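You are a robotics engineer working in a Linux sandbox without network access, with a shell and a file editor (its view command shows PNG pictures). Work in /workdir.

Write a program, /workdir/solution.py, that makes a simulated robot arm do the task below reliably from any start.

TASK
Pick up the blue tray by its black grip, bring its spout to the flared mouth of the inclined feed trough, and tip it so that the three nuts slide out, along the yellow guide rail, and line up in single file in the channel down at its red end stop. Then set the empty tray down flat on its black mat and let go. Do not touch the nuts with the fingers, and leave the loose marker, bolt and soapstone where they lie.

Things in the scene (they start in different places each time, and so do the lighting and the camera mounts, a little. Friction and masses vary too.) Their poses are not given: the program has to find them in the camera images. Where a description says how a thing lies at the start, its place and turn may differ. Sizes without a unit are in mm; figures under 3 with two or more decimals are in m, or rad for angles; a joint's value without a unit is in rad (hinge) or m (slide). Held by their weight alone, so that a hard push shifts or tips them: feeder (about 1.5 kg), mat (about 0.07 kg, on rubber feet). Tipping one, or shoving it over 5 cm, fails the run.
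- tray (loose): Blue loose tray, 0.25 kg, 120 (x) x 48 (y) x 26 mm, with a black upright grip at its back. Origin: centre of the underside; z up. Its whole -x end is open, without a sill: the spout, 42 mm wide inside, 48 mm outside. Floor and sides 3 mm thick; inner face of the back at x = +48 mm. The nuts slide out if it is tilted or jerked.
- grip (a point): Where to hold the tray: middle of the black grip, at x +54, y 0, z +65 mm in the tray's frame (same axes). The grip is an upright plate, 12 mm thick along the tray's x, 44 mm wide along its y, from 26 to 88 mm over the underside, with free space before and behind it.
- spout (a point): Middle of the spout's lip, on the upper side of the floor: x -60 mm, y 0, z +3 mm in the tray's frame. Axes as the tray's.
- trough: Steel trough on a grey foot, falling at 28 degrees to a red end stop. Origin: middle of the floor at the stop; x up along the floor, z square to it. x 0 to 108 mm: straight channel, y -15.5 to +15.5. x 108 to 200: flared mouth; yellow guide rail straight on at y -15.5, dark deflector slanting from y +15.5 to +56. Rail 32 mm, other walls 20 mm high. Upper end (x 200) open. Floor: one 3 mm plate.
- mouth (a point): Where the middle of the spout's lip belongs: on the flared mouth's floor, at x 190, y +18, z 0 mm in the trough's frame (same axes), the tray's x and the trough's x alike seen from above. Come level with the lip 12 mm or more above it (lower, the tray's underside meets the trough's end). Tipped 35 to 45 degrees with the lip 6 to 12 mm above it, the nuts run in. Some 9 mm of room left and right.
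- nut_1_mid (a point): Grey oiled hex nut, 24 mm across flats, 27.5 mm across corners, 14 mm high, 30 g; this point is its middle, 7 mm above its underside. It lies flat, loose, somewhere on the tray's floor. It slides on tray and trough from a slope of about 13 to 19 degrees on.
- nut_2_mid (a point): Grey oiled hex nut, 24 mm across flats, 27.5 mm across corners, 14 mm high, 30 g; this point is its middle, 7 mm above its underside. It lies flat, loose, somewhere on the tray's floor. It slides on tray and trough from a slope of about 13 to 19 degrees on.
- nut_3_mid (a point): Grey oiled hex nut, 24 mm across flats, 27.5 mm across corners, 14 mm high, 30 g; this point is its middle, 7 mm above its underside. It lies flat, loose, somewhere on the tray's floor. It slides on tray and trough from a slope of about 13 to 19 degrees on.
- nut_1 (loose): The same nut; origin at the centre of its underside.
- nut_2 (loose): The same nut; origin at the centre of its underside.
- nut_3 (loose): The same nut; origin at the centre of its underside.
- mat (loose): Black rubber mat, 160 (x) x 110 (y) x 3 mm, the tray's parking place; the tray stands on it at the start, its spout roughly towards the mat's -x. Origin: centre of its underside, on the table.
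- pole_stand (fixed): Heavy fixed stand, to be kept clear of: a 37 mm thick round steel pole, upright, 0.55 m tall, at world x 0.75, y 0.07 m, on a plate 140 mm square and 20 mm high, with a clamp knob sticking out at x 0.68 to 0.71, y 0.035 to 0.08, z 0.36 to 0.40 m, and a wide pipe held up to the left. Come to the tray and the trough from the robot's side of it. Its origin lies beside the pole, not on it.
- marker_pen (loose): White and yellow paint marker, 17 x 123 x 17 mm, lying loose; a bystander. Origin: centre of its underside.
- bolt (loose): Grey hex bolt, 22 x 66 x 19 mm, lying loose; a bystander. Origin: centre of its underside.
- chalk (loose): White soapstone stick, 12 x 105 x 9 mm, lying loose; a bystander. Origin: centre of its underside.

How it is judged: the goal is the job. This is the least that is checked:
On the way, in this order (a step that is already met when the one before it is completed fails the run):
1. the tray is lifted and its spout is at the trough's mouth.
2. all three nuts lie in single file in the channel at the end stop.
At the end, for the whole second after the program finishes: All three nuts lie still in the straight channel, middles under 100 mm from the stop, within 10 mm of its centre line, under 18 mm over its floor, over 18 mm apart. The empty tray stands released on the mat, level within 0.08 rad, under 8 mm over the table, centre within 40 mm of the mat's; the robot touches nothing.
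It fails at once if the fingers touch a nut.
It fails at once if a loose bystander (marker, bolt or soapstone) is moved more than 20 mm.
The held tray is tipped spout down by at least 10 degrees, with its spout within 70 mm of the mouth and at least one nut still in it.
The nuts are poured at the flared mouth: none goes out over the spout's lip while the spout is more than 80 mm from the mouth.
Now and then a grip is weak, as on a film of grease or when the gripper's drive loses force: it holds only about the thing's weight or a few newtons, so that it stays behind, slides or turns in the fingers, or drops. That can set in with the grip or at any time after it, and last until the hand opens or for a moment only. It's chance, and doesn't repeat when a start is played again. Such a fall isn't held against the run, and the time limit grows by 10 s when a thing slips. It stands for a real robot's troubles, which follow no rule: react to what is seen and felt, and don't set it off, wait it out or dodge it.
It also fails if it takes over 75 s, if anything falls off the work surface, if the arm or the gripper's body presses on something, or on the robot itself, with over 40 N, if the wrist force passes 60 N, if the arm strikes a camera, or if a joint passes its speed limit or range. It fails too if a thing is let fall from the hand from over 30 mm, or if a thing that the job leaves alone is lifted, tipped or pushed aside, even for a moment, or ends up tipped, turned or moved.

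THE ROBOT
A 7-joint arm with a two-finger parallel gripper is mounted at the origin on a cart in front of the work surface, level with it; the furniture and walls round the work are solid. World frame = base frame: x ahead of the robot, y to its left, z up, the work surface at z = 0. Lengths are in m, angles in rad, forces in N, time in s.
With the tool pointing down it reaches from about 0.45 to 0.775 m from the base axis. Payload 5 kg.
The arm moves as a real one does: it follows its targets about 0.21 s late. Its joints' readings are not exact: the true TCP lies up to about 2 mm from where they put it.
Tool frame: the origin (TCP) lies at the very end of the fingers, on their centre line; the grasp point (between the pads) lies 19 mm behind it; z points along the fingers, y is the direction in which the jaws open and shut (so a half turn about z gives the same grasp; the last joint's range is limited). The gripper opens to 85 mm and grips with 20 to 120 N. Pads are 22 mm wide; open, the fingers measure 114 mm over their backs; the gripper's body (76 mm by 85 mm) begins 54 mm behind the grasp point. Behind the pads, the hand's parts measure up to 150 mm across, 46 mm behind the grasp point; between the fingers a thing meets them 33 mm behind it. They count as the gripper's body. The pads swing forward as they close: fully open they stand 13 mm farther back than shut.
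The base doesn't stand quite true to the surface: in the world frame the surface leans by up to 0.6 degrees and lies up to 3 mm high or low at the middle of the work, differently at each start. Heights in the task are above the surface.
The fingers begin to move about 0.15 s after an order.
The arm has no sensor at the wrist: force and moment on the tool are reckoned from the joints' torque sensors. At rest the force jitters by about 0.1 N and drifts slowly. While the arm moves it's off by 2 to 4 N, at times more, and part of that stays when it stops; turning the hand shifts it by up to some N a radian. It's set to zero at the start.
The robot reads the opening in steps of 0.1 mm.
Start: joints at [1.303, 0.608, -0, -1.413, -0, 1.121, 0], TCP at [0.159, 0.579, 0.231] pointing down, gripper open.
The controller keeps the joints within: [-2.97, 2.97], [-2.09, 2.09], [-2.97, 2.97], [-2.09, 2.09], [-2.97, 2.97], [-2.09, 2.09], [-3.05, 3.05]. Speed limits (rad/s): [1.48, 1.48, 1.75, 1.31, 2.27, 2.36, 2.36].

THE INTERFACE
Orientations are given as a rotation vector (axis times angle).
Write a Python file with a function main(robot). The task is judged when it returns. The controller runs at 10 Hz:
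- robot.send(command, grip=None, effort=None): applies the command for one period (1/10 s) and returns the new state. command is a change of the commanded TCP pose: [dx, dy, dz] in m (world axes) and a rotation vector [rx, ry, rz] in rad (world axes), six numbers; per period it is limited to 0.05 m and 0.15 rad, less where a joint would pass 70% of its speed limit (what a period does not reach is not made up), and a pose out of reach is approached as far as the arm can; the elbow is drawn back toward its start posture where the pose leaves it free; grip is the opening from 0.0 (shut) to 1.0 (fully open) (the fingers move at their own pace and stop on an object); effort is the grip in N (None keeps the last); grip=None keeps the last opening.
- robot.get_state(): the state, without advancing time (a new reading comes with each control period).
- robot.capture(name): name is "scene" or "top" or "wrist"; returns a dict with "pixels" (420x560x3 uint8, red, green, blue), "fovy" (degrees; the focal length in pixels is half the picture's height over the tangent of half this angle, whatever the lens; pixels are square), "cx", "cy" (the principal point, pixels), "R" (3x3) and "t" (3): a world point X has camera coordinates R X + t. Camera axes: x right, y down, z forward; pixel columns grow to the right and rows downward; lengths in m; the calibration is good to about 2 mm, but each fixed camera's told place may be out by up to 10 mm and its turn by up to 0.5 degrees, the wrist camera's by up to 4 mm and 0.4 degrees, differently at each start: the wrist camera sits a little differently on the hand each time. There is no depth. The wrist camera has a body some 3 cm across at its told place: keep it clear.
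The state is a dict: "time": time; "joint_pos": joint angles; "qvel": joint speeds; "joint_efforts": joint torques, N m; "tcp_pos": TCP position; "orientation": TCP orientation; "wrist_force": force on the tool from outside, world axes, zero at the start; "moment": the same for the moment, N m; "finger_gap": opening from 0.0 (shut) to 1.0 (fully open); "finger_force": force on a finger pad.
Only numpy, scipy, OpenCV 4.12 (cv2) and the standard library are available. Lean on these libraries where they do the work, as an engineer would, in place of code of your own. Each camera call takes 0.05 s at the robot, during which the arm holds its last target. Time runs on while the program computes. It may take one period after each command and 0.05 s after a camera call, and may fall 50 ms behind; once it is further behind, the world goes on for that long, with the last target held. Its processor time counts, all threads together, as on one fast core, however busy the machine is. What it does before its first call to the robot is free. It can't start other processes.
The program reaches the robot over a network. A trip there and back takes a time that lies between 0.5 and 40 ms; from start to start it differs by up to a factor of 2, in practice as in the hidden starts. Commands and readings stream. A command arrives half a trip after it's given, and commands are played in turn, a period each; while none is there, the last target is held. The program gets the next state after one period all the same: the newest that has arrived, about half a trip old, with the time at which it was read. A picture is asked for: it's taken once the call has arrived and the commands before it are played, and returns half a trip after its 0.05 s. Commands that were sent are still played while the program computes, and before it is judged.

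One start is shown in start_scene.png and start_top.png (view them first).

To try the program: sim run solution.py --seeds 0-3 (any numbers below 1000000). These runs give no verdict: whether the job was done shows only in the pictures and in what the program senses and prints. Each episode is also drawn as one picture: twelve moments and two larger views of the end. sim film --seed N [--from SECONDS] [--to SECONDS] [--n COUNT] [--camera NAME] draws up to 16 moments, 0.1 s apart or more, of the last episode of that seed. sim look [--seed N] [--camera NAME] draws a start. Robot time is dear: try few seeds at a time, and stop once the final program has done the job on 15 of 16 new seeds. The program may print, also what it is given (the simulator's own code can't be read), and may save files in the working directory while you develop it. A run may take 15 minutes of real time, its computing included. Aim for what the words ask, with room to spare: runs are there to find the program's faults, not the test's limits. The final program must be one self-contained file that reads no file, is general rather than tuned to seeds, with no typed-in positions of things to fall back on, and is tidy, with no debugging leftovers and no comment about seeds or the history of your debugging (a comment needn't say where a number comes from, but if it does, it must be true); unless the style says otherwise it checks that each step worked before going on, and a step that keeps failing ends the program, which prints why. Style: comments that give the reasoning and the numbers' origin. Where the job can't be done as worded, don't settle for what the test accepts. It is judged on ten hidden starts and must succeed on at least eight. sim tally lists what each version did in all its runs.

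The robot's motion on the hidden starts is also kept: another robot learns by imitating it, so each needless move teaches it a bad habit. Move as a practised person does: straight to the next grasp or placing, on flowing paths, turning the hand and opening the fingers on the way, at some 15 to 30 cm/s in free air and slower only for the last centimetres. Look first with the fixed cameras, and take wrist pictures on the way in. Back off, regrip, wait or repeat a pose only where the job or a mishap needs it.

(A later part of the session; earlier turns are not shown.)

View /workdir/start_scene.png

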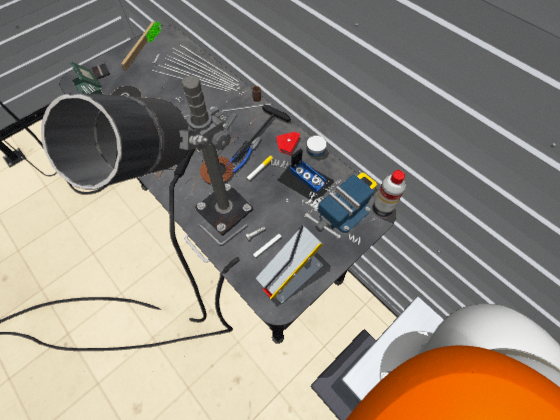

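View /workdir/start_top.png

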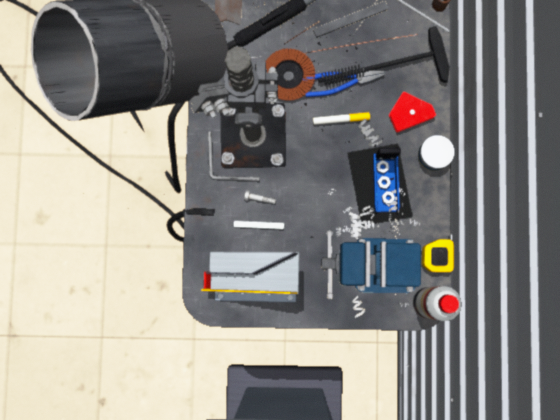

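View /workdir/z.png

```text
seed 0: ran (18.93 s, 0.06 s of it while the program computed)
  peaks (forces smoothed over 0.04 s; joint_speed as a share of its limit): {'wrist_N': 12.05, 'joint_speed': 0.6}
  printed:
    log 1 reach@0.0 grasp@5.5 carry@6.2 pour@10.0 put_back@12.1
seed 1: ran (18.52 s, 0.1 s of it while the program computed)
  peaks (forces smoothed over 0.04 s; joint_speed as a share of its limit): {'wrist_N': 11.98, 'joint_speed': 0.61}
  printed:
    log 0 reach@0.0 grasp@5.3 carry@5.9 pour@9.6 put_back@11.7
seed 0 drawn, picture: /workdir/pics/film_15_0.png
seed 1 drawn, picture: /workdir/pics/film_15_1.png
2 run
2 0.17 top trough  0.98 [484.7 174.3  38. ] [-79.5 -27.9  -0. ] sd [7.5 7.7 3.7] cam [0. 0. 0.] dz 2.4
2 0.17 scene trough  0.94 [488.8 171.6  36.6] [-79.6 -27.9  -0. ] sd [5.5 5.4 3.5] cam [0. 0. 0.] dz 1.4
2 0.17 top tray  0.97 [644.1 -99.8   3.6] [25.7 -0.   0. ] sd [4.9 4.9 0.5] cam [0. 0. 0.] dz 0.7
2 0.17 scene tray  1.00 [643.9 -99.7   4.3] [25.7 -0.1  0. ] sd [4.9 4.9 0.5] cam [0. 0. 0.] dz -0.8
2 0.17 top tray  0.56 [ 641.5 -100.8    3.2] [-154.4    0.    -0.1] sd [4.9 5.  0.5] cam [0. 0. 0.] dz 1.0
2 0.17 scene tray  0.68 [ 641.5 -100.7    3.9] [-154.5    0.    -0. ] sd [4.9 5.  0.5] cam [0. 0. 0.] dz -0.9
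2 0.17 top mat  0.91 [ 645.4 -105.7   -2.9] [18.   0.1  0.3] sd [4.4 4.4 0.1] cam [0. 0. 0.] dz 1.4
2 0.17 top mat  0.91 [ 645.4 -105.7   -2.9] [18.1  0.1  0.3] sd [4.4 4.4 0.1] cam [0. 0. 0.] dz 1.4
3 3.09 wrist trough  0.95 [488.  165.9  35.7] [-79.7 -27.9  -0.1] sd [2.5 2.4 2.1] cam [ 0.9 -2.6 -0.7] dz 1.2
4 3.45 wrist trough  1.00 [488.3 165.5  35.4] [-79.8 -27.8   0. ] sd [2.3 2.3 2.1] cam [ 1.5 -2.5 -1.1] dz 0.6
5 3.81 wrist tray  0.96 [ 645.  -110.4    2.6] [25.5 -0.1  0.2] sd [2.3 2.3 0.5] cam [ 1.8 -2.  -0.5] dz -0.6
5 3.81 wrist mat  0.92 [ 645.5 -116.2   -0.7] [18.  -0.1  0.2] sd [2.3 2.3 0.1] cam [ 1.9 -1.9 -0.5] dz -0.5
6 4.17 wrist tray  0.93 [ 645.2 -110.8    2.8] [25.4 -0.1  0.2] sd [2.2 2.2 0.5] cam [ 2.  -1.9 -0.2] dz -0.9
6 4.17 wrist mat  0.91 [ 646.  -116.5   -0.5] [18.1 -0.1  0.2] sd [2.2 2.2 0.1] cam [ 2.2 -2.  -0.2] dz -0.9
7 4.53 wrist tray  0.94 [ 645.4 -110.9    2.9] [25.4 -0.1  0.3] sd [2.1 2.1 0.5] cam [ 2.2 -2.1 -0. ] dz -1.2
7 4.53 wrist mat  0.94 [ 646.4 -116.7   -0.3] [18.1 -0.1  0.2] sd [2.2 2.1 0.1] cam [ 2.2 -2.1 -0.1] dz -1.2
8 4.88 wrist tray  0.86 [ 645.6 -110.9    3. ] [25.4 -0.1  0.3] sd [2.1 2.1 0.4] cam [ 2.2 -2.2  0.1] dz -1.3
8 4.88 wrist mat  0.97 [ 646.6 -116.7   -0.3] [18.1 -0.1  0.2] sd [2.1 2.1 0.1] cam [ 2.2 -2.2  0. ] dz -1.3
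9 5.94 wrist tray H 0.88 [-0.1  0.3  0.1] [ 0.   0.1 -0.1] sd [0.7 1.9 1.5] cam [ 3.3 -2.3  0.4] dz -1.4
10 6.41 wrist tray H 0.77 [-0.2  0.6  0.5] [ 0.2 -0.2 -0.3] sd [0.7 2.  1.7] cam [ 3.4 -2.3  0.5] dz -1.4
10 6.41 wrist trough H 0.00 [491.1 164.8  34.1] [-79.9 -27.7   0.1] sd [2.  1.1 1. ] cam [ 3.4 -2.3  0.5] dz -1.4
11 6.88 wrist tray H 0.75 [-0.1  0.4 -0.5] [ 0.3 -0.2 -0.3] sd [0.7 2.  1.7] cam [ 3.4 -2.3  0.5] dz -1.4
11 6.88 wrist trough H 0.00 [491.1 164.8  34.1] [-79.9 -27.7   0.1] sd [2.  1.1 1. ] cam [ 3.4 -2.3  0.5] dz -1.4
12 7.34 wrist tray H 0.79 [-0.1  0.4 -0.4] [ 0.4 -0.2 -0.3] sd [0.7 2.  1.7] cam [ 3.4 -2.3  0.5] dz -1.4
12 7.34 wrist trough H 0.00 [491.1 164.8  34.1] [-79.9 -27.7   0.1] sd [2.  1.1 1. ] cam [ 3.4 -2.3  0.5] dz -1.4
13 7.81 wrist tray H 0.78 [-0.1  0.4 -0.4] [ 0.3 -0.2 -0.3] sd [0.7 2.  1.8] cam [ 3.4 -2.3  0.5] dz -1.4
13 7.81 wrist trough H 0.97 [491.3 163.1  33.8] [-79.8 -27.7   0.1] sd [1.4 1.  1. ] cam [ 3.2 -0.9  1. ] dz -1.7
14 8.27 wrist tray H 0.80 [-0.3 -1.   0.1] [ 0.4 -0.2 -0.3] sd [0.7 1.5 1.8] cam [ 3.2 -0.9  1. ] dz -1.7
14 8.27 wrist trough H 1.00 [491.2 163.   33.8] [-79.8 -27.7   0.1] sd [1.1 0.9 1. ] cam [ 3.1 -0.8  1. ] dz -1.8
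15 8.72 wrist tray H 0.78 [-0.4 -1.2  0. ] [ 0.5 -0.3 -0.1] sd [0.6 1.3 1.8] cam [ 3.1 -0.8  1. ] dz -1.8
15 8.72 wrist trough H 1.00 [491.  163.2  33.8] [-79.8 -27.7   0. ] sd [0.9 0.9 0.9] cam [ 3.  -0.9  1. ] dz -1.9
16 9.18 wrist tray H 0.81 [-0.5 -1.3 -0.1] [ 0.5 -0.2  0.1] sd [0.5 1.1 1.8] cam [ 3.  -0.9  1. ] dz -1.9
16 9.18 wrist trough H 1.00 [490.9 163.5  33.8] [-79.8 -27.7   0.1] sd [0.7 0.8 0.9] cam [ 3.  -1.1  1. ] dz -1.9
17 9.64 wrist tray H 0.78 [-0.5 -1.1 -0.8] [ 0.5 -0.1 -0.1] sd [0.5 1.  1.8] cam [ 3.  -1.1  1. ] dz -1.9
17 9.64 wrist trough H 1.00 [490.9 163.5  33.9] [-79.8 -27.6   0.1] sd [0.7 0.8 0.9] cam [ 2.7 -1.2  0.9] dz -2.0
18 10.10 wrist tray H 0.75 [-0.6 -1.  -1.1] [ 0.5  0.  -0.2] sd [0.5 1.  1.8] cam [ 2.7 -1.2  0.9] dz -2.0
18 10.10 wrist trough H 1.00 [490.9 163.6  34. ] [-79.8 -27.6   0.1] sd [0.6 0.7 0.9] cam [ 2.5 -1.3  0.9] dz -2.1
19 10.56 wrist tray H 0.80 [-0.8 -0.9 -0.8] [ 0.4 -0.1 -0.4] sd [0.5 1.  1.8] cam [ 2.5 -1.3  0.9] dz -2.1
19 10.56 wrist trough H 1.00 [490.9 163.7  33.9] [-79.8 -27.6   0.1] sd [0.6 0.7 0.9] cam [ 2.5 -1.4  1. ] dz -2.2
20 11.03 wrist tray H 0.79 [-0.9 -0.8 -1.6] [ 0.3 -0.4 -0.7] sd [0.4 1.  1.8] cam [ 2.5 -1.4  1. ] dz -2.2
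20 11.03 wrist trough H 0.78 [490.8 163.9  33.3] [-79.8 -27.5   0.1] sd [0.6 0.7 0.9] cam [ 2.5 -1.6  1.4] dz -2.3
21 11.49 wrist tray H 0.78 [-0.9 -0.4 -1.3] [ 0.4 -0.3 -0.8] sd [0.4 0.9 1.6] cam [ 2.5 -1.6  1.4] dz -2.3
21 11.49 wrist trough H 0.73 [490.8 163.9  32.8] [-79.8 -27.5   0.1] sd [0.5 0.7 0.8] cam [ 2.6 -1.8  1.9] dz -2.5
22 11.76 wrist tray H 0.79 [-0.9 -0.3 -1.5] [ 0.5 -0.4 -0.7] sd [0.4 0.9 1.4] cam [ 2.6 -1.8  1.9] dz -2.5
22 11.76 wrist trough H 0.69 [490.8 164.   32.4] [-79.8 -27.5   0.1] sd [0.5 0.7 0.8] cam [ 2.6 -1.9  2.2] dz -2.6
23 12.22 wrist tray H 0.76 [-0.9 -0.  -1.6] [ 0.5 -0.4 -0.9] sd [0.4 0.9 1.4] cam [ 2.6 -1.9  2.2] dz -2.6
23 12.22 wrist trough H 0.71 [490.8 164.   32.3] [-79.8 -27.5   0. ] sd [0.5 0.7 0.8] cam [ 2.6 -1.9  2.3] dz -2.6
24 12.68 wrist tray H 0.78 [-0.9  0.1 -1.8] [ 0.4 -0.4 -0.9] sd [0.4 0.9 1.4] cam [ 2.6 -1.9  2.3] dz -2.6
24 12.68 wrist trough H 0.79 [490.8 164.   32.3] [-79.8 -27.5   0. ] sd [0.5 0.7 0.8] cam [ 2.6 -2.   2.3] dz -2.6
25 13.14 wrist tray H 0.72 [-0.9  0.2 -1.6] [ 0.5 -0.4 -0.9] sd [0.4 1.  1.4] cam [ 2.6 -2.   2.3] dz -2.6
25 13.14 wrist trough H 1.00 [490.8 164.   32.3] [-79.8 -27.5   0. ] sd [0.5 0.7 0.8] cam [ 2.6 -1.9  2.4] dz -2.6
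26 13.60 wrist tray H 0.75 [-0.9  0.3 -1.3] [ 0.6 -0.5 -0.8] sd [0.4 0.9 1.4] cam [ 2.6 -1.9  2.4] dz -2.6
26 13.60 wrist trough H 1.00 [490.7 164.   32.3] [-79.8 -27.5   0. ] sd [0.5 0.7 0.8] cam [ 2.6 -1.9  2.3] dz -2.6
27 14.06 wrist tray H 0.82 [-0.9  0.2 -1.7] [ 0.5 -0.5 -0.8] sd [0.4 0.9 1.3] cam [ 2.6 -1.9  2.3] dz -2.6
27 14.06 wrist trough H 1.00 [490.7 164.1  32.3] [-79.8 -27.5   0. ] sd [0.5 0.7 0.8] cam [ 2.5 -1.9  2.3] dz -2.7
28 14.52 wrist tray H 0.73 [-0.9  0.3 -1.7] [ 0.6 -0.4 -0.8] sd [0.4 0.9 1.4] cam [ 2.5 -1.9  2.3] dz -2.7
28 14.52 wrist trough H 0.00 [490.7 164.1  32.3] [-79.8 -27.5   0. ] sd [0.5 0.7 0.8] cam [ 2.5 -1.9  2.3] dz -2.7
29 14.97 wrist tray H 0.70 [-0.8  0.2 -2.1] [ 0.6 -0.4 -0.7] sd [0.4 1.  1.4] cam [ 2.5 -1.9  2.3] dz -2.7
29 14.97 wrist trough H 0.00 [490.7 164.1  32.3] [-79.8 -27.5   0. ] sd [0.5 0.7 0.8] cam [ 2.5 -1.9  2.3] dz -2.7
[(6.3, 0.59), (6.8, 0.58), (7.3, 0.58), (7.7, 0.58), (8.2, 0.57), (8.7, 0.56), (9.1, 0.56), (9.6, 0.54), (10.0, 0.53), (10.5, 0.55), (11.0, 0.0), (11.4, 0.0), (11.7, 0.0), (12.2, 0.0), (12.6, 0.0), (13.1, 0.0), (13.5, 0.0), (14.0, 0.0), (14.5, 0.0), (14.9, 0.0)]
0.33 [158.9 578.5 231.3] v 67 w 0.00 1.0 100 gap 85.0 F 0.0 [0.1 0.8 0.2] [1.3, 0.61, 0.0, -1.41, 0.0, 1.12, -0.0]
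0.42 [160.7 577.1 231.3] v 66 w 0.00 1.0 100 gap 85.0 F 0.0 [-1.1  3.4  0.4] [1.3, 0.61, -0.0, -1.42, 0.0, 1.12, -0.0]
0.53 [164.6 574.  231.1] v 134 w 0.00 1.0 100 gap 85.0 F 0.0 [-0.9  1.2  0.5] [1.29, 0.6, -0.0, -1.42, 0.0, 1.12, -0.01]
0.62 [171.2 568.8 231. ] v 201 w 0.01 1.0 100 gap 85.0 F 0.0 [0.3 1.7 1.3] [1.28, 0.6, -0.0, -1.43, 0.0, 1.11, -0.03]
0.72 [182.  560.3 230.8] v 261 w 0.02 1.0 100 gap 85.0 F 0.0 [-1.4  2.1 -0.7] [1.26, 0.58, -0.0, -1.45, 0.0, 1.1, -0.05]
0.82 [197.4 548.1 230.5] v 294 w 0.03 1.0 100 gap 85.0 F 0.0 [-0.3  3.5 -0.4] [1.23, 0.57, -0.01, -1.48, 0.01, 1.09, -0.08]
0.93 [216.6 532.5 230.1] v 295 w 0.05 1.0 100 gap 85.0 F 0.0 [-0.8  2.9 -1. ] [1.19, 0.56, -0.01, -1.5, 0.01, 1.08, -0.13]
1.02 [237.7 514.8 229.6] v 294 w 0.06 1.0 100 gap 85.0 F 0.0 [-0.   1.9  1. ] [1.15, 0.54, -0.02, -1.53, 0.01, 1.07, -0.18]
1.12 [259.4 495.9 229.2] v 293 w 0.08 1.0 100 gap 85.0 F 0.0 [ 2.2  2.4 -0.1] [1.11, 0.52, -0.02, -1.56, 0.01, 1.06, -0.24]
1.23 [281.  476.4 228.7] v 292 w 0.09 1.0 100 gap 85.0 F 0.0 [-0.7  1.8  0.8] [1.06, 0.51, -0.03, -1.58, 0.02, 1.05, -0.29]
1.32 [302.3 456.4 228.2] v 291 w 0.11 1.0 100 gap 85.0 F 0.0 [1.3 0.8 0. ] [1.01, 0.5, -0.03, -1.6, 0.02, 1.04, -0.36]
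1.43 [323.1 436.  227.8] v 289 w 0.13 1.0 100 gap 85.0 F 0.0 [ 0.6  3.2 -0.3] [0.96, 0.49, -0.04, -1.61, 0.02, 1.04, -0.42]
1.52 [343.4 415.2 227.3] v 288 w 0.15 1.0 100 gap 85.0 F 0.0 [ 1.4  2.4 -0.2] [0.91, 0.48, -0.04, -1.63, 0.02, 1.03, -0.49]
1.62 [363.1 394.  226.9] v 285 w 0.17 1.0 100 gap 85.0 F 0.0 [0.3 0.9 0.5] [0.86, 0.48, -0.05, -1.64, 0.03, 1.03, -0.55]
1.73 [382.2 372.5 226.5] v 283 w 0.19 1.0 100 gap 85.0 F 0.0 [1.2 2.4 0.2] [0.81, 0.47, -0.05, -1.64, 0.03, 1.03, -0.62]
1.82 [400.4 350.6 226.1] v 280 w 0.22 1.0 100 gap 85.0 F 0.0 [0.1 1.8 0.3] [0.76, 0.47, -0.05, -1.65, 0.03, 1.02, -0.7]
1.93 [417.8 328.3 225.8] v 277 w 0.25 1.0 100 gap 85.0 F 0.0 [1.9 4.  0.9] [0.71, 0.47, -0.06, -1.65, 0.03, 1.02, -0.77]
2.02 [434.3 305.7 225.4] v 273 w 0.28 1.0 100 gap 85.0 F 0.0 [2.7 2.2 0. ] [0.66, 0.47, -0.06, -1.65, 0.03, 1.02, -0.85]
2.12 [449.7 282.7 225.1] v 269 w 0.30 1.0 100 gap 85.0 F 0.0 [-0.3  1.9 -0. ] [0.61, 0.47, -0.06, -1.65, 0.03, 1.02, -0.92]
2.23 [463.9 259.4 224.8] v 264 w 0.33 1.0 100 gap 85.0 F 0.0 [2.  4.2 0.4] [0.56, 0.47, -0.06, -1.65, 0.03, 1.02, -1.0]
2.33 [476.8 235.9 224.5] v 259 w 0.36 1.0 100 gap 85.0 F 0.0 [ 0.7  2.2 -0.6] [0.5, 0.47, -0.06, -1.65, 0.03, 1.02, -1.08]
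2.42 [488.5 212.2 224.2] v 254 w 0.38 1.0 100 gap 85.0 F 0.0 [0.5 2.2 0.4] [0.45, 0.48, -0.06, -1.65, 0.03, 1.02, -1.16]
2.52 [498.9 188.5 224. ] v 249 w 0.40 1.0 100 gap 85.0 F 0.0 [ 0.9  2.5 -0. ] [0.4, 0.48, -0.06, -1.65, 0.03, 1.02, -1.25]
2.62 [508.  164.8 223.7] v 245 w 0.41 1.0 100 gap 85.0 F 0.0 [0.5 3.6 1. ] [0.35, 0.48, -0.06, -1.64, 0.03, 1.02, -1.33]
2.73 [516.2 141.2 223.3] v 241 w 0.41 1.0 100 gap 85.0 F 0.0 [-0.1  2.1 -1.3] [0.31, 0.48, -0.05, -1.64, 0.03, 1.02, -1.42]
2.83 [523.9 117.9 223. ] v 238 w 0.41 1.0 100 gap 85.0 F 0.0 [1.3 2.6 0.3] [0.26, 0.49, -0.05, -1.64, 0.03, 1.02, -1.5]
2.92 [531.3  94.9 222.5] v 236 w 0.40 1.0 100 gap 85.0 F 0.0 [ 1.2  2.9 -0.6] [0.21, 0.49, -0.05, -1.63, 0.03, 1.02, -1.59]
3.02 [538.8  72.2 221.8] v 234 w 0.40 1.0 100 gap 85.0 F 0.0 [2.8 3.6 1.3] [0.16, 0.5, -0.04, -1.62, 0.02, 1.03, -1.67]
3.19 [550.2  39.1 220.5] v 255 w 0.38 1.0 100 gap 85.0 F 0.0 [ 0.8  2.3 -0.4] [0.1, 0.52, -0.04, -1.59, 0.02, 1.03, -1.79]
3.29 [556.6  22.5 219.6] v 247 w 0.36 1.0 100 gap 85.0 F 0.0 [0.4 3.  0.6] [0.06, 0.53, -0.03, -1.57, 0.02, 1.04, -1.85]
3.39 [565.2   2.9 218.2] v 241 w 0.31 1.0 100 gap 85.0 F 0.0 [1.2 2.4 0.4] [0.03, 0.55, -0.03, -1.55, 0.02, 1.05, -1.91]
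3.55 [581.3 -26.1 214.5] v 238 w 0.23 1.0 100 gap 85.0 F 0.0 [ 2.4  4.  -0.1] [-0.03, 0.59, -0.02, -1.49, 0.02, 1.06, -2.01]
3.65 [592.4 -39.5 211.6] v 231 w 0.14 0.55 100 gap 85.0 F 0.0 [-1.1  3.6  1.1] [-0.05, 0.62, -0.02, -1.45, 0.01, 1.07, -2.05]
3.75 [607.5 -52.4 206.9] v 222 w 0.07 0.55 100 gap 80.6 F 0.0 [ 1.1  3.8 -0.9] [-0.07, 0.66, -0.02, -1.4, 0.01, 1.09, -2.09]
3.91 [632.4 -67.5 197. ] v 211 w 0.01 0.55 100 gap 58.8 F 0.0 [1.5 2.8 0.8] [-0.1, 0.72, -0.01, -1.31, 0.01, 1.11, -2.12]
4.01 [645.9 -73.3 190.2] v 197 w 0.01 0.55 100 gap 47.0 F 0.0 [0.4 3.4 0.8] [-0.11, 0.76, -0.01, -1.26, 0.01, 1.12, -2.14]
4.11 [660.2 -78.  180.3] v 182 w 0.01 0.55 100 gap 46.7 F 0.0 [3.9 3.6 0.3] [-0.11, 0.81, -0.01, -1.21, 0.01, 1.13, -2.14]
4.27 [677.1 -82.8 161.3] v 167 w 0.01 0.55 100 gap 46.7 F 0.0 [1.3 3.6 0.7] [-0.12, 0.87, -0.01, -1.14, 0.01, 1.13, -2.15]
4.37 [683.4 -84.5 150.1] v 152 w 0.01 0.55 100 gap 46.7 F 0.0 [1.2 2.9 0.6] [-0.12, 0.9, -0.01, -1.12, 0.01, 1.12, -2.15]
4.47 [687.9 -85.7 136.7] v 137 w 0.00 0.55 100 gap 46.7 F 0.0 [1.  2.4 0.3] [-0.12, 0.92, -0.01, -1.11, 0.01, 1.11, -2.15]
4.62 [691.6 -86.7 116.6] v 123 w 0.00 0.55 100 gap 46.7 F 0.0 [1.9 2.  0.6] [-0.12, 0.96, -0.01, -1.1, 0.01, 1.09, -2.15]
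4.72 [692.8 -87.1 106.8] v 110 w 0.00 0.55 100 gap 46.7 F 0.0 [ 1.5  3.6 -0. ] [-0.12, 0.97, -0.01, -1.1, 0.01, 1.07, -2.15]
4.83 [693.5 -87.4  96.2] v 97 w 0.00 0.55 100 gap 46.7 F 0.0 [1.9 3.6 1.9] [-0.12, 0.99, -0.01, -1.1, 0.01, 1.06, -2.15]
4.98 [693.9 -87.6  81.3] v 86 w 0.00 0.55 100 gap 46.7 F 0.0 [1.2 1.3 0.9] [-0.12, 1.01, -0.01, -1.1, 0.01, 1.04, -2.15]
5.08 [694.2 -87.7  74.2] v 76 w 0.00 0.55 100 gap 46.7 F 0.0 [1.3 3.9 0.9] [-0.12, 1.02, -0.01, -1.1, 0.01, 1.03, -2.15]
5.18 [694.3 -87.7  66.7] v 65 w 0.00 0.55 100 gap 46.7 F 0.0 [1.1 3.4 1.4] [-0.12, 1.03, -0.01, -1.1, 0.01, 1.02, -2.15]
5.28 [694.3 -87.8  59.6] v 29 w 0.00 0.55 100 gap 46.7 F 0.0 [ 2.   3.2 -0.5] [-0.12, 1.04, -0.01, -1.1, 0.01, 1.01, -2.15]
5.38 [694.3 -87.8  54.1] v 0 w 0.00 0.0 100 gap 46.7 F 0.0 [1.8 3.  0.4] [-0.12, 1.05, -0.01, -1.09, 0.01, 1.0, -2.15]
5.48 [694.4 -87.8  51.1] v 0 w 0.00 0.0 100 gap 42.1 F 0.0 [1.3 2.5 0.4] [-0.13, 1.05, -0.01, -1.09, 0.01, 1.0, -2.15]
5.58 [694.4 -87.9  49.9] v 0 w 0.00 0.0 100 gap 27.3 F 0.0 [1.5 2.6 0.8] [-0.13, 1.05, -0.0, -1.09, 0.01, 0.99, -2.15]
5.68 [694.5 -87.8  49.4] v 0 w 0.00 0.0 100 gap 12.4 F 0.6 [2.9 3.8 2.4] [-0.13, 1.05, -0.0, -1.09, 0.01, 0.99, -2.15]
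5.78 [694.5 -87.8  49.6] v 0 w 0.00 0.0 100 gap 10.8 F 97.4 [-1.2  3.8 11. ] [-0.13, 1.05, -0.0, -1.09, 0.01, 0.99, -2.15]
5.88 [694.5 -87.8  49.6] v 0 w 0.00 0.0 100 gap 10.8 F 97.4 [-1.6  3.9 11.8] [-0.13, 1.05, -0.0, -1.09, 0.01, 0.99, -2.15]
6.04 [694.5 -87.9  49.6] v 25 w 0.00 0.0 100 gap 10.8 F 97.4 [-1.3  3.6  9.7] [-0.13, 1.05, -0.0, -1.09, 0.01, 0.99, -2.15]
6.14 [694.3 -87.9  50.2] v 73 w 0.01 0.0 100 gap 10.8 F 97.2 [-0.5  3.1 -3.5] [-0.13, 1.05, -0.0, -1.09, 0.01, 1.0, -2.15]
6.24 [694.2 -87.8  53.6] v 119 w 0.05 0.0 100 gap 10.8 F 97.3 [ 0.9  3.5 -4.3] [-0.13, 1.05, -0.0, -1.09, 0.01, 1.0, -2.15]
6.34 [694.3 -87.8  60.9] v 139 w 0.12 0.0 100 gap 10.8 F 97.3 [ 1.1  1.9 -6.2] [-0.13, 1.04, -0.0, -1.09, 0.01, 1.01, -2.14]
6.51 [694.4 -87.9  77.5] v 151 w 0.22 0.0 100 gap 10.8 F 97.4 [ 3.2  2.2 -4.2] [-0.12, 1.01, -0.01, -1.09, 0.01, 1.03, -2.13]
6.61 [694.1 -88.   87.3] v 157 w 0.35 0.0 100 gap 10.8 F 97.3 [ 1.9  2.7 -5.7] [-0.12, 1.0, -0.01, -1.09, 0.01, 1.05, -2.12]
6.71 [693.8 -88.3 100.2] v 154 w 0.49 0.0 100 gap 10.8 F 97.4 [ 0.7  3.6 -4.7] [-0.12, 0.98, -0.01, -1.09, 0.02, 1.07, -2.1]
6.81 [693.2 -88.8 114.7] v 142 w 0.63 0.0 100 gap 10.8 F 97.4 [ 3.3  4.5 -3. ] [-0.12, 0.97, -0.02, -1.09, 0.02, 1.09, -2.07]
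6.97 [691.4 -89.9 136.3] v 127 w 0.74 0.0 100 gap 10.8 F 97.4 [ 3.2  3.6 -3.5] [-0.11, 0.94, -0.03, -1.08, 0.04, 1.13, -2.01]
7.08 [689.8 -90.7 145.9] v 108 w 0.82 0.0 100 gap 10.8 F 97.4 [ 0.3  2.2 -5.9] [-0.11, 0.92, -0.04, -1.09, 0.04, 1.14, -1.97]
7.17 [687.5 -91.9 156.2] v 91 w 0.86 0.0 100 gap 10.8 F 97.4 [ 1.1  1.9 -4. ] [-0.11, 0.91, -0.05, -1.09, 0.05, 1.15, -1.91]
7.28 [684.5 -93.5 165.7] v 78 w 0.89 0.0 100 gap 10.8 F 97.4 [ 2.6  2.4 -3.5] [-0.1, 0.89, -0.07, -1.09, 0.06, 1.17, -1.84]
7.44 [679.1 -96.4 177.4] v 70 w 0.91 0.0 100 gap 10.8 F 97.4 [-0.4  2.9 -5.8] [-0.1, 0.86, -0.09, -1.11, 0.08, 1.18, -1.74]
7.54 [676.  -98.  181.8] v 66 w 0.92 0.0 100 gap 10.8 F 97.4 [ 1.6  2.8 -5.2] [-0.09, 0.85, -0.1, -1.12, 0.09, 1.18, -1.68]
7.64 [ 672.1 -100.   185.9] v 63 w 0.91 0.0 100 gap 10.8 F 97.4 [ 3.1  0.5 -2.6] [-0.09, 0.84, -0.12, -1.13, 0.1, 1.18, -1.61]
7.74 [ 667.6 -102.4  189.6] v 62 w 0.91 0.0 100 gap 10.8 F 97.4 [ 1.9  0.3 -2.6] [-0.09, 0.83, -0.13, -1.15, 0.11, 1.18, -1.53]
7.91 [ 660.4 -106.1  194. ] v 58 w 0.90 0.0 100 gap 10.8 F 97.4 [-0.5  0.7 -4.5] [-0.08, 0.81, -0.15, -1.17, 0.13, 1.17, -1.42]
8.01 [ 656.8 -107.9  195.6] v 59 w 0.89 0.0 100 gap 10.8 F 97.4 [ 1.5  1.5 -4.5] [-0.08, 0.8, -0.16, -1.19, 0.13, 1.17, -1.36]
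8.11 [ 652.4 -110.2  197.1] v 61 w 0.88 0.0 100 gap 10.8 F 97.4 [ 1.2  0.7 -3.4] [-0.07, 0.79, -0.17, -1.2, 0.14, 1.16, -1.29]
8.21 [ 647.5 -112.7  198.3] v 62 w 0.87 0.0 100 gap 10.8 F 97.4 [ 0.4  2.1 -4.1] [-0.07, 0.78, -0.19, -1.22, 0.15, 1.16, -1.22]
8.37 [ 639.8 -116.4  199.5] v 65 w 0.86 0.0 100 gap 10.8 F 97.4 [-1.3  0.1 -1.9] [-0.07, 0.76, -0.2, -1.25, 0.16, 1.15, -1.11]
8.47 [ 635.5 -118.4  199.8] v 67 w 0.84 0.0 100 gap 10.8 F 97.4 [-1.5  0.8 -1.7] [-0.06, 0.75, -0.21, -1.27, 0.17, 1.14, -1.06]
8.57 [ 630.3 -120.7  199.8] v 69 w 0.81 0.0 100 gap 10.8 F 97.4 [-0.1 -0.3 -3.7] [-0.06, 0.74, -0.22, -1.29, 0.17, 1.13, -0.99]
8.67 [ 624.4 -123.1  199.6] v 73 w 0.78 0.0 100 gap 10.8 F 97.4 [-1.1 -0.5 -3.2] [-0.06, 0.73, -0.23, -1.31, 0.18, 1.12, -0.92]
8.82 [ 615.1 -126.5  199.1] v 79 w 0.74 0.0 100 gap 10.8 F 97.4 [-3.  -0.8 -3.1] [-0.05, 0.71, -0.25, -1.34, 0.19, 1.11, -0.82]
8.93 [ 609.7 -128.1  198.6] v 86 w 0.68 0.0 100 gap 10.8 F 97.4 [-0.1  0.9 -4.1] [-0.05, 0.7, -0.25, -1.36, 0.19, 1.1, -0.77]
9.03 [ 602.9 -129.6  197.7] v 94 w 0.59 0.0 100 gap 10.8 F 97.4 [-1.4 -1.6 -4.4] [-0.05, 0.69, -0.26, -1.38, 0.19, 1.09, -0.72]
9.12 [ 594.8 -130.7  196.6] v 103 w 0.45 0.0 100 gap 10.8 F 97.4 [-2.4 -0.5 -2.2] [-0.05, 0.68, -0.26, -1.41, 0.19, 1.07, -0.66]
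9.28 [ 581.8 -130.4  193.9] v 106 w 0.25 0.0 100 gap 10.8 F 97.4 [-3.   2.  -3.1] [-0.04, 0.66, -0.27, -1.46, 0.19, 1.05, -0.59]
9.38 [ 574.9 -128.5  191.7] v 90 w 0.07 0.0 100 gap 10.8 F 97.4 [-3.   0.2 -4.5] [-0.04, 0.64, -0.27, -1.49, 0.19, 1.03, -0.56]
9.48 [ 568.3 -124.6  188.7] v 66 w 0.01 0.0 100 gap 10.8 F 97.4 [-1.7 -1.3 -3.6] [-0.04, 0.63, -0.26, -1.52, 0.19, 1.02, -0.54]
9.58 [ 563.5 -119.6  185.5] v 25 w 0.01 0.0 100 gap 10.8 F 97.4 [-4.1  2.2 -3. ] [-0.03, 0.63, -0.26, -1.54, 0.18, 1.0, -0.52]
9.74 [ 559.9 -113.9  182.3] v 10 w 0.09 0.0 100 gap 10.8 F 97.4 [-3.2  0.9 -2.4] [-0.03, 0.62, -0.25, -1.55, 0.17, 0.99, -0.5]
9.84 [ 559.1 -112.4  181.9] v 26 w 0.24 0.0 100 gap 10.8 F 97.4 [-4.1 -0.4 -3.7] [-0.03, 0.62, -0.24, -1.56, 0.17, 0.99, -0.49]
9.94 [ 558.5 -111.5  182.7] v 42 w 0.40 0.0 100 gap 10.8 F 97.4 [-4.  -1.3 -4.9] [-0.02, 0.61, -0.24, -1.57, 0.15, 0.98, -0.47]
10.04 [ 558.2 -110.1  184.9] v 54 w 0.51 0.0 100 gap 10.8 F 97.4 [-1.9 -1.  -2.8] [-0.01, 0.6, -0.24, -1.57, 0.12, 0.97, -0.44]
10.20 [ 557.6 -106.8  189.9] v 56 w 0.52 0.0 100 gap 10.8 F 97.4 [-1.2  1.  -5.2] [0.04, 0.59, -0.26, -1.59, 0.07, 0.95, -0.38]
10.30 [ 557.1 -105.   193.1] v 56 w 0.52 0.0 100 gap 10.8 F 97.4 [-1.9  0.7 -5.4] [0.07, 0.58, -0.27, -1.61, 0.03, 0.93, -0.34]
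10.40 [ 556.5 -102.3  196.9] v 57 w 0.52 0.0 100 gap 10.8 F 97.4 [-2.5 -0.2 -3.6] [0.11, 0.57, -0.29, -1.62, -0.01, 0.92, -0.29]
10.50 [555.8 -99.2 201.1] v 58 w 0.51 0.0 100 gap 10.8 F 97.4 [-1.5  2.5 -3.5] [0.16, 0.56, -0.31, -1.63, -0.07, 0.91, -0.23]
10.66 [555.  -93.9 207.3] v 58 w 0.51 0.0 100 gap 10.8 F 97.4 [-2.3  0.3 -3.1] [0.23, 0.55, -0.34, -1.65, -0.14, 0.9, -0.14]
10.76 [554.4 -91.2 210.6] v 59 w 0.51 0.0 100 gap 10.8 F 97.5 [-2.6 -0.2 -3.9] [0.27, 0.55, -0.35, -1.66, -0.18, 0.9, -0.09]
10.86 [553.7 -87.7 214.1] v 60 w 0.50 0.0 100 gap 10.7 F 106.1 [-1.4  2.6 -2. ] [0.31, 0.55, -0.37, -1.67, -0.23, 0.9, -0.03]
10.96 [552.9 -83.6 217.9] v 61 w 0.50 0.0 100 gap 10.7 F 112.6 [-3.1  1.2 -2.4] [0.36, 0.55, -0.39, -1.68, -0.28, 0.9, 0.03]
11.12 [551.9 -76.8 223.6] v 64 w 0.49 0.0 100 gap 10.7 F 115.1 [-2.1  0.7 -3.7] [0.43, 0.55, -0.42, -1.69, -0.35, 0.91, 0.12]
11.22 [551.2 -73.6 226.5] v 63 w 0.48 0.0 100 gap 10.7 F 115.8 [-4.2 -1.  -2.7] [0.47, 0.56, -0.43, -1.69, -0.39, 0.92, 0.16]
11.32 [550.4 -69.3 229.6] v 48 w 0.37 0.0 100 gap 10.7 F 115.8 [-3.3  3.3 -1.7] [0.51, 0.56, -0.45, -1.7, -0.43, 0.93, 0.21]
11.43 [549.7 -64.8 232.7] v 29 w 0.22 0.0 100 gap 10.7 F 115.8 [-3.3  1.  -2.4] [0.54, 0.57, -0.46, -1.7, -0.47, 0.94, 0.26]
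11.59 [548.9 -59.5 236.3] v 9 w 0.09 0.0 100 gap 10.7 F 115.8 [-3.   3.3 -1.8] [0.58, 0.58, -0.48, -1.71, -0.51, 0.96, 0.31]
11.69 [548.6 -58.1 237.1] v 0 w 0.00 0.0 100 gap 10.7 F 115.8 [-3.7  1.5 -3.1] [0.6, 0.59, -0.48, -1.71, -0.52, 0.96, 0.33]
11.86 [548.3 -57.2 237.5] v 17 w 0.11 0.0 100 gap 10.7 F 115.8 [-3.9  0.9 -2.7] [0.6, 0.59, -0.48, -1.71, -0.53, 0.97, 0.34]
11.96 [548.4 -57.6 237.4] v 50 w 0.32 0.0 100 gap 10.7 F 115.8 [-3.2  2.1 -1.9] [0.6, 0.58, -0.47, -1.71, -0.53, 0.97, 0.34]
12.06 [548.9 -59.9 236.9] v 83 w 0.53 0.0 100 gap 10.7 F 115.8 [-3.8  3.6 -0.6] [0.58, 0.58, -0.47, -1.71, -0.53, 0.96, 0.33]
12.16 [550.1 -64.7 235.7] v 115 w 0.75 0.0 100 gap 10.7 F 115.8 [-2.5  4.2 -2.9] [0.54, 0.57, -0.45, -1.71, -0.5, 0.95, 0.29]
12.32 [554.1 -76.4 232.7] v 132 w 0.86 0.0 100 gap 10.7 F 115.8 [-3.9  1.9 -1.7] [0.45, 0.55, -0.41, -1.69, -0.44, 0.93, 0.19]
12.43 [557.9 -82.9 230. ] v 135 w 0.90 0.0 100 gap 10.7 F 115.8 [-4.6  4.3  0.8] [0.39, 0.54, -0.38, -1.68, -0.39, 0.92, 0.12]
12.53 [564.2 -90.6 226. ] v 130 w 0.94 0.0 100 gap 10.7 F 115.7 [-3.8  2.9 -1.1] [0.31, 0.54, -0.34, -1.66, -0.32, 0.91, 0.01]
12.62 [572.9 -97.7 221.6] v 118 w 0.99 0.0 100 gap 10.7 F 115.7 [-3.3  2.6 -2.7] [0.22, 0.54, -0.29, -1.63, -0.26, 0.9, -0.12]
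12.78 [ 587.6 -105.2  216.2] v 104 w 1.03 0.0 100 gap 10.7 F 115.7 [-4.5  0.8 -3.4] [0.1, 0.56, -0.21, -1.58, -0.18, 0.9, -0.31]
12.88 [ 595.6 -107.2  213.9] v 95 w 1.05 0.0 100 gap 10.7 F 115.6 [-2.9  1.2 -2.6] [0.04, 0.57, -0.17, -1.55, -0.14, 0.9, -0.42]
12.98 [ 604.3 -108.3  211.5] v 89 w 1.06 0.0 100 gap 10.7 F 115.6 [-1.3 -2.2 -2.7] [-0.01, 0.59, -0.12, -1.52, -0.12, 0.91, -0.53]
13.08 [ 613.2 -108.7  209.4] v 85 w 1.06 0.0 100 gap 10.7 F 115.6 [-2.   1.4 -2.3] [-0.06, 0.61, -0.08, -1.49, -0.1, 0.93, -0.65]
13.24 [ 625.5 -108.4  206.8] v 81 w 1.06 0.0 100 gap 10.7 F 115.6 [-0.2  1.3 -3.3] [-0.12, 0.64, -0.02, -1.44, -0.08, 0.95, -0.82]
13.34 [ 631.7 -107.8  205.3] v 79 w 1.06 0.0 100 gap 10.7 F 115.6 [-2.  -0.8 -1.3] [-0.15, 0.66, 0.01, -1.41, -0.07, 0.97, -0.9]
13.44 [ 638.7 -106.8  203.6] v 77 w 1.06 0.0 100 gap 10.7 F 115.6 [-1.2  2.5 -3.4] [-0.17, 0.68, 0.04, -1.37, -0.07, 0.99, -1.0]
13.54 [ 645.9 -105.6  201.6] v 76 w 1.06 0.0 100 gap 10.7 F 115.7 [-0.9  1.3 -2.1] [-0.19, 0.71, 0.06, -1.33, -0.07, 1.02, -1.1]
13.70 [ 656.1 -103.7  198.3] v 76 w 1.05 0.0 100 gap 10.7 F 115.7 [-0.6  0.5 -4.1] [-0.22, 0.74, 0.1, -1.28, -0.08, 1.06, -1.24]
13.80 [ 661.4 -102.6  196.3] v 76 w 1.05 0.0 100 gap 10.7 F 115.7 [ 1.2 -0.6 -2.7] [-0.23, 0.76, 0.12, -1.25, -0.09, 1.08, -1.32]
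13.90 [ 667.3 -101.2  193.4] v 79 w 1.03 0.0 100 gap 10.7 F 115.7 [-1.2  1.9 -3.2] [-0.24, 0.79, 0.14, -1.21, -0.1, 1.1, -1.41]
14.00 [673.4 -99.8 189.5] v 86 w 1.01 0.0 100 gap 10.7 F 115.7 [ 0.4  1.1 -2.1] [-0.24, 0.82, 0.16, -1.17, -0.11, 1.13, -1.5]
14.16 [681.6 -97.7 182. ] v 99 w 0.96 0.0 100 gap 10.7 F 115.7 [ 0.5  2.2 -1.3] [-0.25, 0.86, 0.18, -1.12, -0.12, 1.16, -1.63]
14.26 [685.6 -96.8 176.7] v 120 w 0.88 0.0 100 gap 10.7 F 115.7 [-0.1  2.1 -1.3] [-0.25, 0.88, 0.19, -1.1, -0.13, 1.17, -1.7]
14.36 [689.6 -95.8 168.6] v 145 w 0.74 0.0 100 gap 10.7 F 115.7 [ 0.1  2.6 -3. ] [-0.25, 0.9, 0.2, -1.07, -0.15, 1.18, -1.77]
14.46 [692.9 -95.1 157.5] v 166 w 0.55 0.0 100 gap 10.7 F 115.7 [ 1.3  2.1 -2.3] [-0.25, 0.93, 0.21, -1.06, -0.16, 1.18, -1.85]
14.62 [695.8 -94.3 137.2] v 170 w 0.36 0.0 100 gap 10.7 F 115.7 [ 0.8  2.7 -3.1] [-0.24, 0.96, 0.21, -1.05, -0.17, 1.16, -1.94]
14.72 [696.6 -94.2 125.2] v 158 w 0.22 0.0 100 gap 10.7 F 115.7 [ 3.1  1.7 -0.9] [-0.24, 0.98, 0.21, -1.05, -0.17, 1.15, -1.98]
14.82 [697.  -94.1 110.9] v 136 w 0.11 0.0 100 gap 10.7 F 115.7 [ 2.2  3.2 -1.5] [-0.24, 1.0, 0.21, -1.05, -0.17, 1.13, -2.01]
14.92 [697.  -94.   96.5] v 110 w 0.05 0.0 100 gap 10.7 F 115.7 [ 0.6  4.  -1. ] [-0.24, 1.02, 0.2, -1.05, -0.17, 1.11, -2.03]
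15.07 [696.9 -94.   78. ] v 83 w 0.02 0.0 100 gap 10.7 F 115.7 [ 3.5  1.9 -2.5] [-0.23, 1.04, 0.19, -1.05, -0.17, 1.08, -2.05]
15.18 [697.  -94.   70.3] v 62 w 0.01 0.0 100 gap 10.7 F 115.7 [ 3.3  2.9 -3.1] [-0.23, 1.05, 0.18, -1.06, -0.17, 1.07, -2.05]
15.28 [696.9 -93.9  63.1] v 44 w 0.00 0.0 100 gap 10.7 F 115.7 [ 1.   3.5 -3.9] [-0.23, 1.06, 0.18, -1.06, -0.16, 1.05, -2.06]
15.38 [696.9 -93.9  57.1] v 24 w 0.00 0.0 100 gap 10.7 F 115.7 [ 2.4  2.3 -1.9] [-0.22, 1.07, 0.17, -1.06, -0.16, 1.04, -2.06]
15.47 [696.8 -93.9  52.8] v 0 w 0.00 0.0 100 gap 10.7 F 115.7 [ 2.1  1.9 -2. ] [-0.22, 1.07, 0.16, -1.06, -0.15, 1.04, -2.07]
15.57 [696.8 -93.9  50.5] v 0 w 0.00 0.0 100 gap 10.7 F 115.7 [ 1.3  2.3 -3.8] [-0.22, 1.08, 0.16, -1.06, -0.14, 1.03, -2.07]
15.68 [696.9 -93.8  49.8] v 0 w 0.00 0.55 100 gap 10.7 F 117.6 [-1.8  3.8  9.7] [-0.21, 1.08, 0.15, -1.06, -0.14, 1.03, -2.07]
15.78 [697.  -93.9  49.5] v 0 w 0.00 0.55 100 gap 15.4 F 0.0 [ 0.7  2.7 -1.3] [-0.21, 1.08, 0.14, -1.06, -0.13, 1.03, -2.08]
15.88 [696.9 -93.9  49.1] v 0 w 0.00 0.55 100 gap 30.0 F 0.0 [-0.1  2.6 -1. ] [-0.21, 1.08, 0.14, -1.06, -0.13, 1.03, -2.08]
15.97 [696.9 -93.9  49.1] v 24 w 0.00 0.55 100 gap 45.0 F 0.0 [-0.5  2.7 -1.2] [-0.21, 1.08, 0.13, -1.06, -0.12, 1.03, -2.08]
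16.07 [696.9 -93.9  50. ] v 71 w 0.00 0.55 100 gap 46.7 F 0.0 [ 0.3  1.6 -0.5] [-0.2, 1.07, 0.13, -1.06, -0.12, 1.03, -2.08]
16.18 [696.8 -93.9  53.4] v 118 w 0.00 0.55 100 gap 46.7 F 0.0 [ 0.8  3.2 -1.2] [-0.2, 1.07, 0.12, -1.06, -0.11, 1.04, -2.09]
16.27 [696.8 -93.9  60.7] v 163 w 0.00 0.55 100 gap 46.7 F 0.0 [ 2.6  5.  -2.4] [-0.2, 1.06, 0.12, -1.06, -0.11, 1.05, -2.09]
16.38 [696.9 -94.   72.1] v 163 w 0.00 0.55 100 gap 46.7 F 0.0 [ 1.7  0.7 -1.8] [-0.2, 1.04, 0.12, -1.06, -0.1, 1.06, -2.09]
16.48 [697.1 -94.   86.4] v 118 w 0.00 0.55 100 gap 46.7 F 0.0 [ 0.4  2.8 -2.2] [-0.2, 1.02, 0.11, -1.06, -0.09, 1.08, -2.09]
16.57 [697.2 -94.  100.3] v 71 w 0.00 0.55 100 gap 46.7 F 0.0 [1.7 3.4 0.8] [-0.19, 1.01, 0.11, -1.05, -0.09, 1.1, -2.1]
16.68 [697.2 -94.  111.3] v 24 w 0.00 0.55 100 gap 46.7 F 0.0 [-0.1  1.7  1.3] [-0.19, 0.99, 0.11, -1.05, -0.08, 1.12, -2.1]
16.77 [697.1 -94.  118.4] v 0 w 0.00 0.55 100 gap 46.7 F 0.0 [ 2.8  2.1 -1.4] [-0.19, 0.98, 0.1, -1.05, -0.08, 1.13, -2.1]
16.88 [697.1 -94.  121.9] v 0 w 0.00 0.55 100 gap 46.7 F 0.0 [ 2.2  3.6 -1.3] [-0.19, 0.98, 0.1, -1.05, -0.08, 1.14, -2.1]
```

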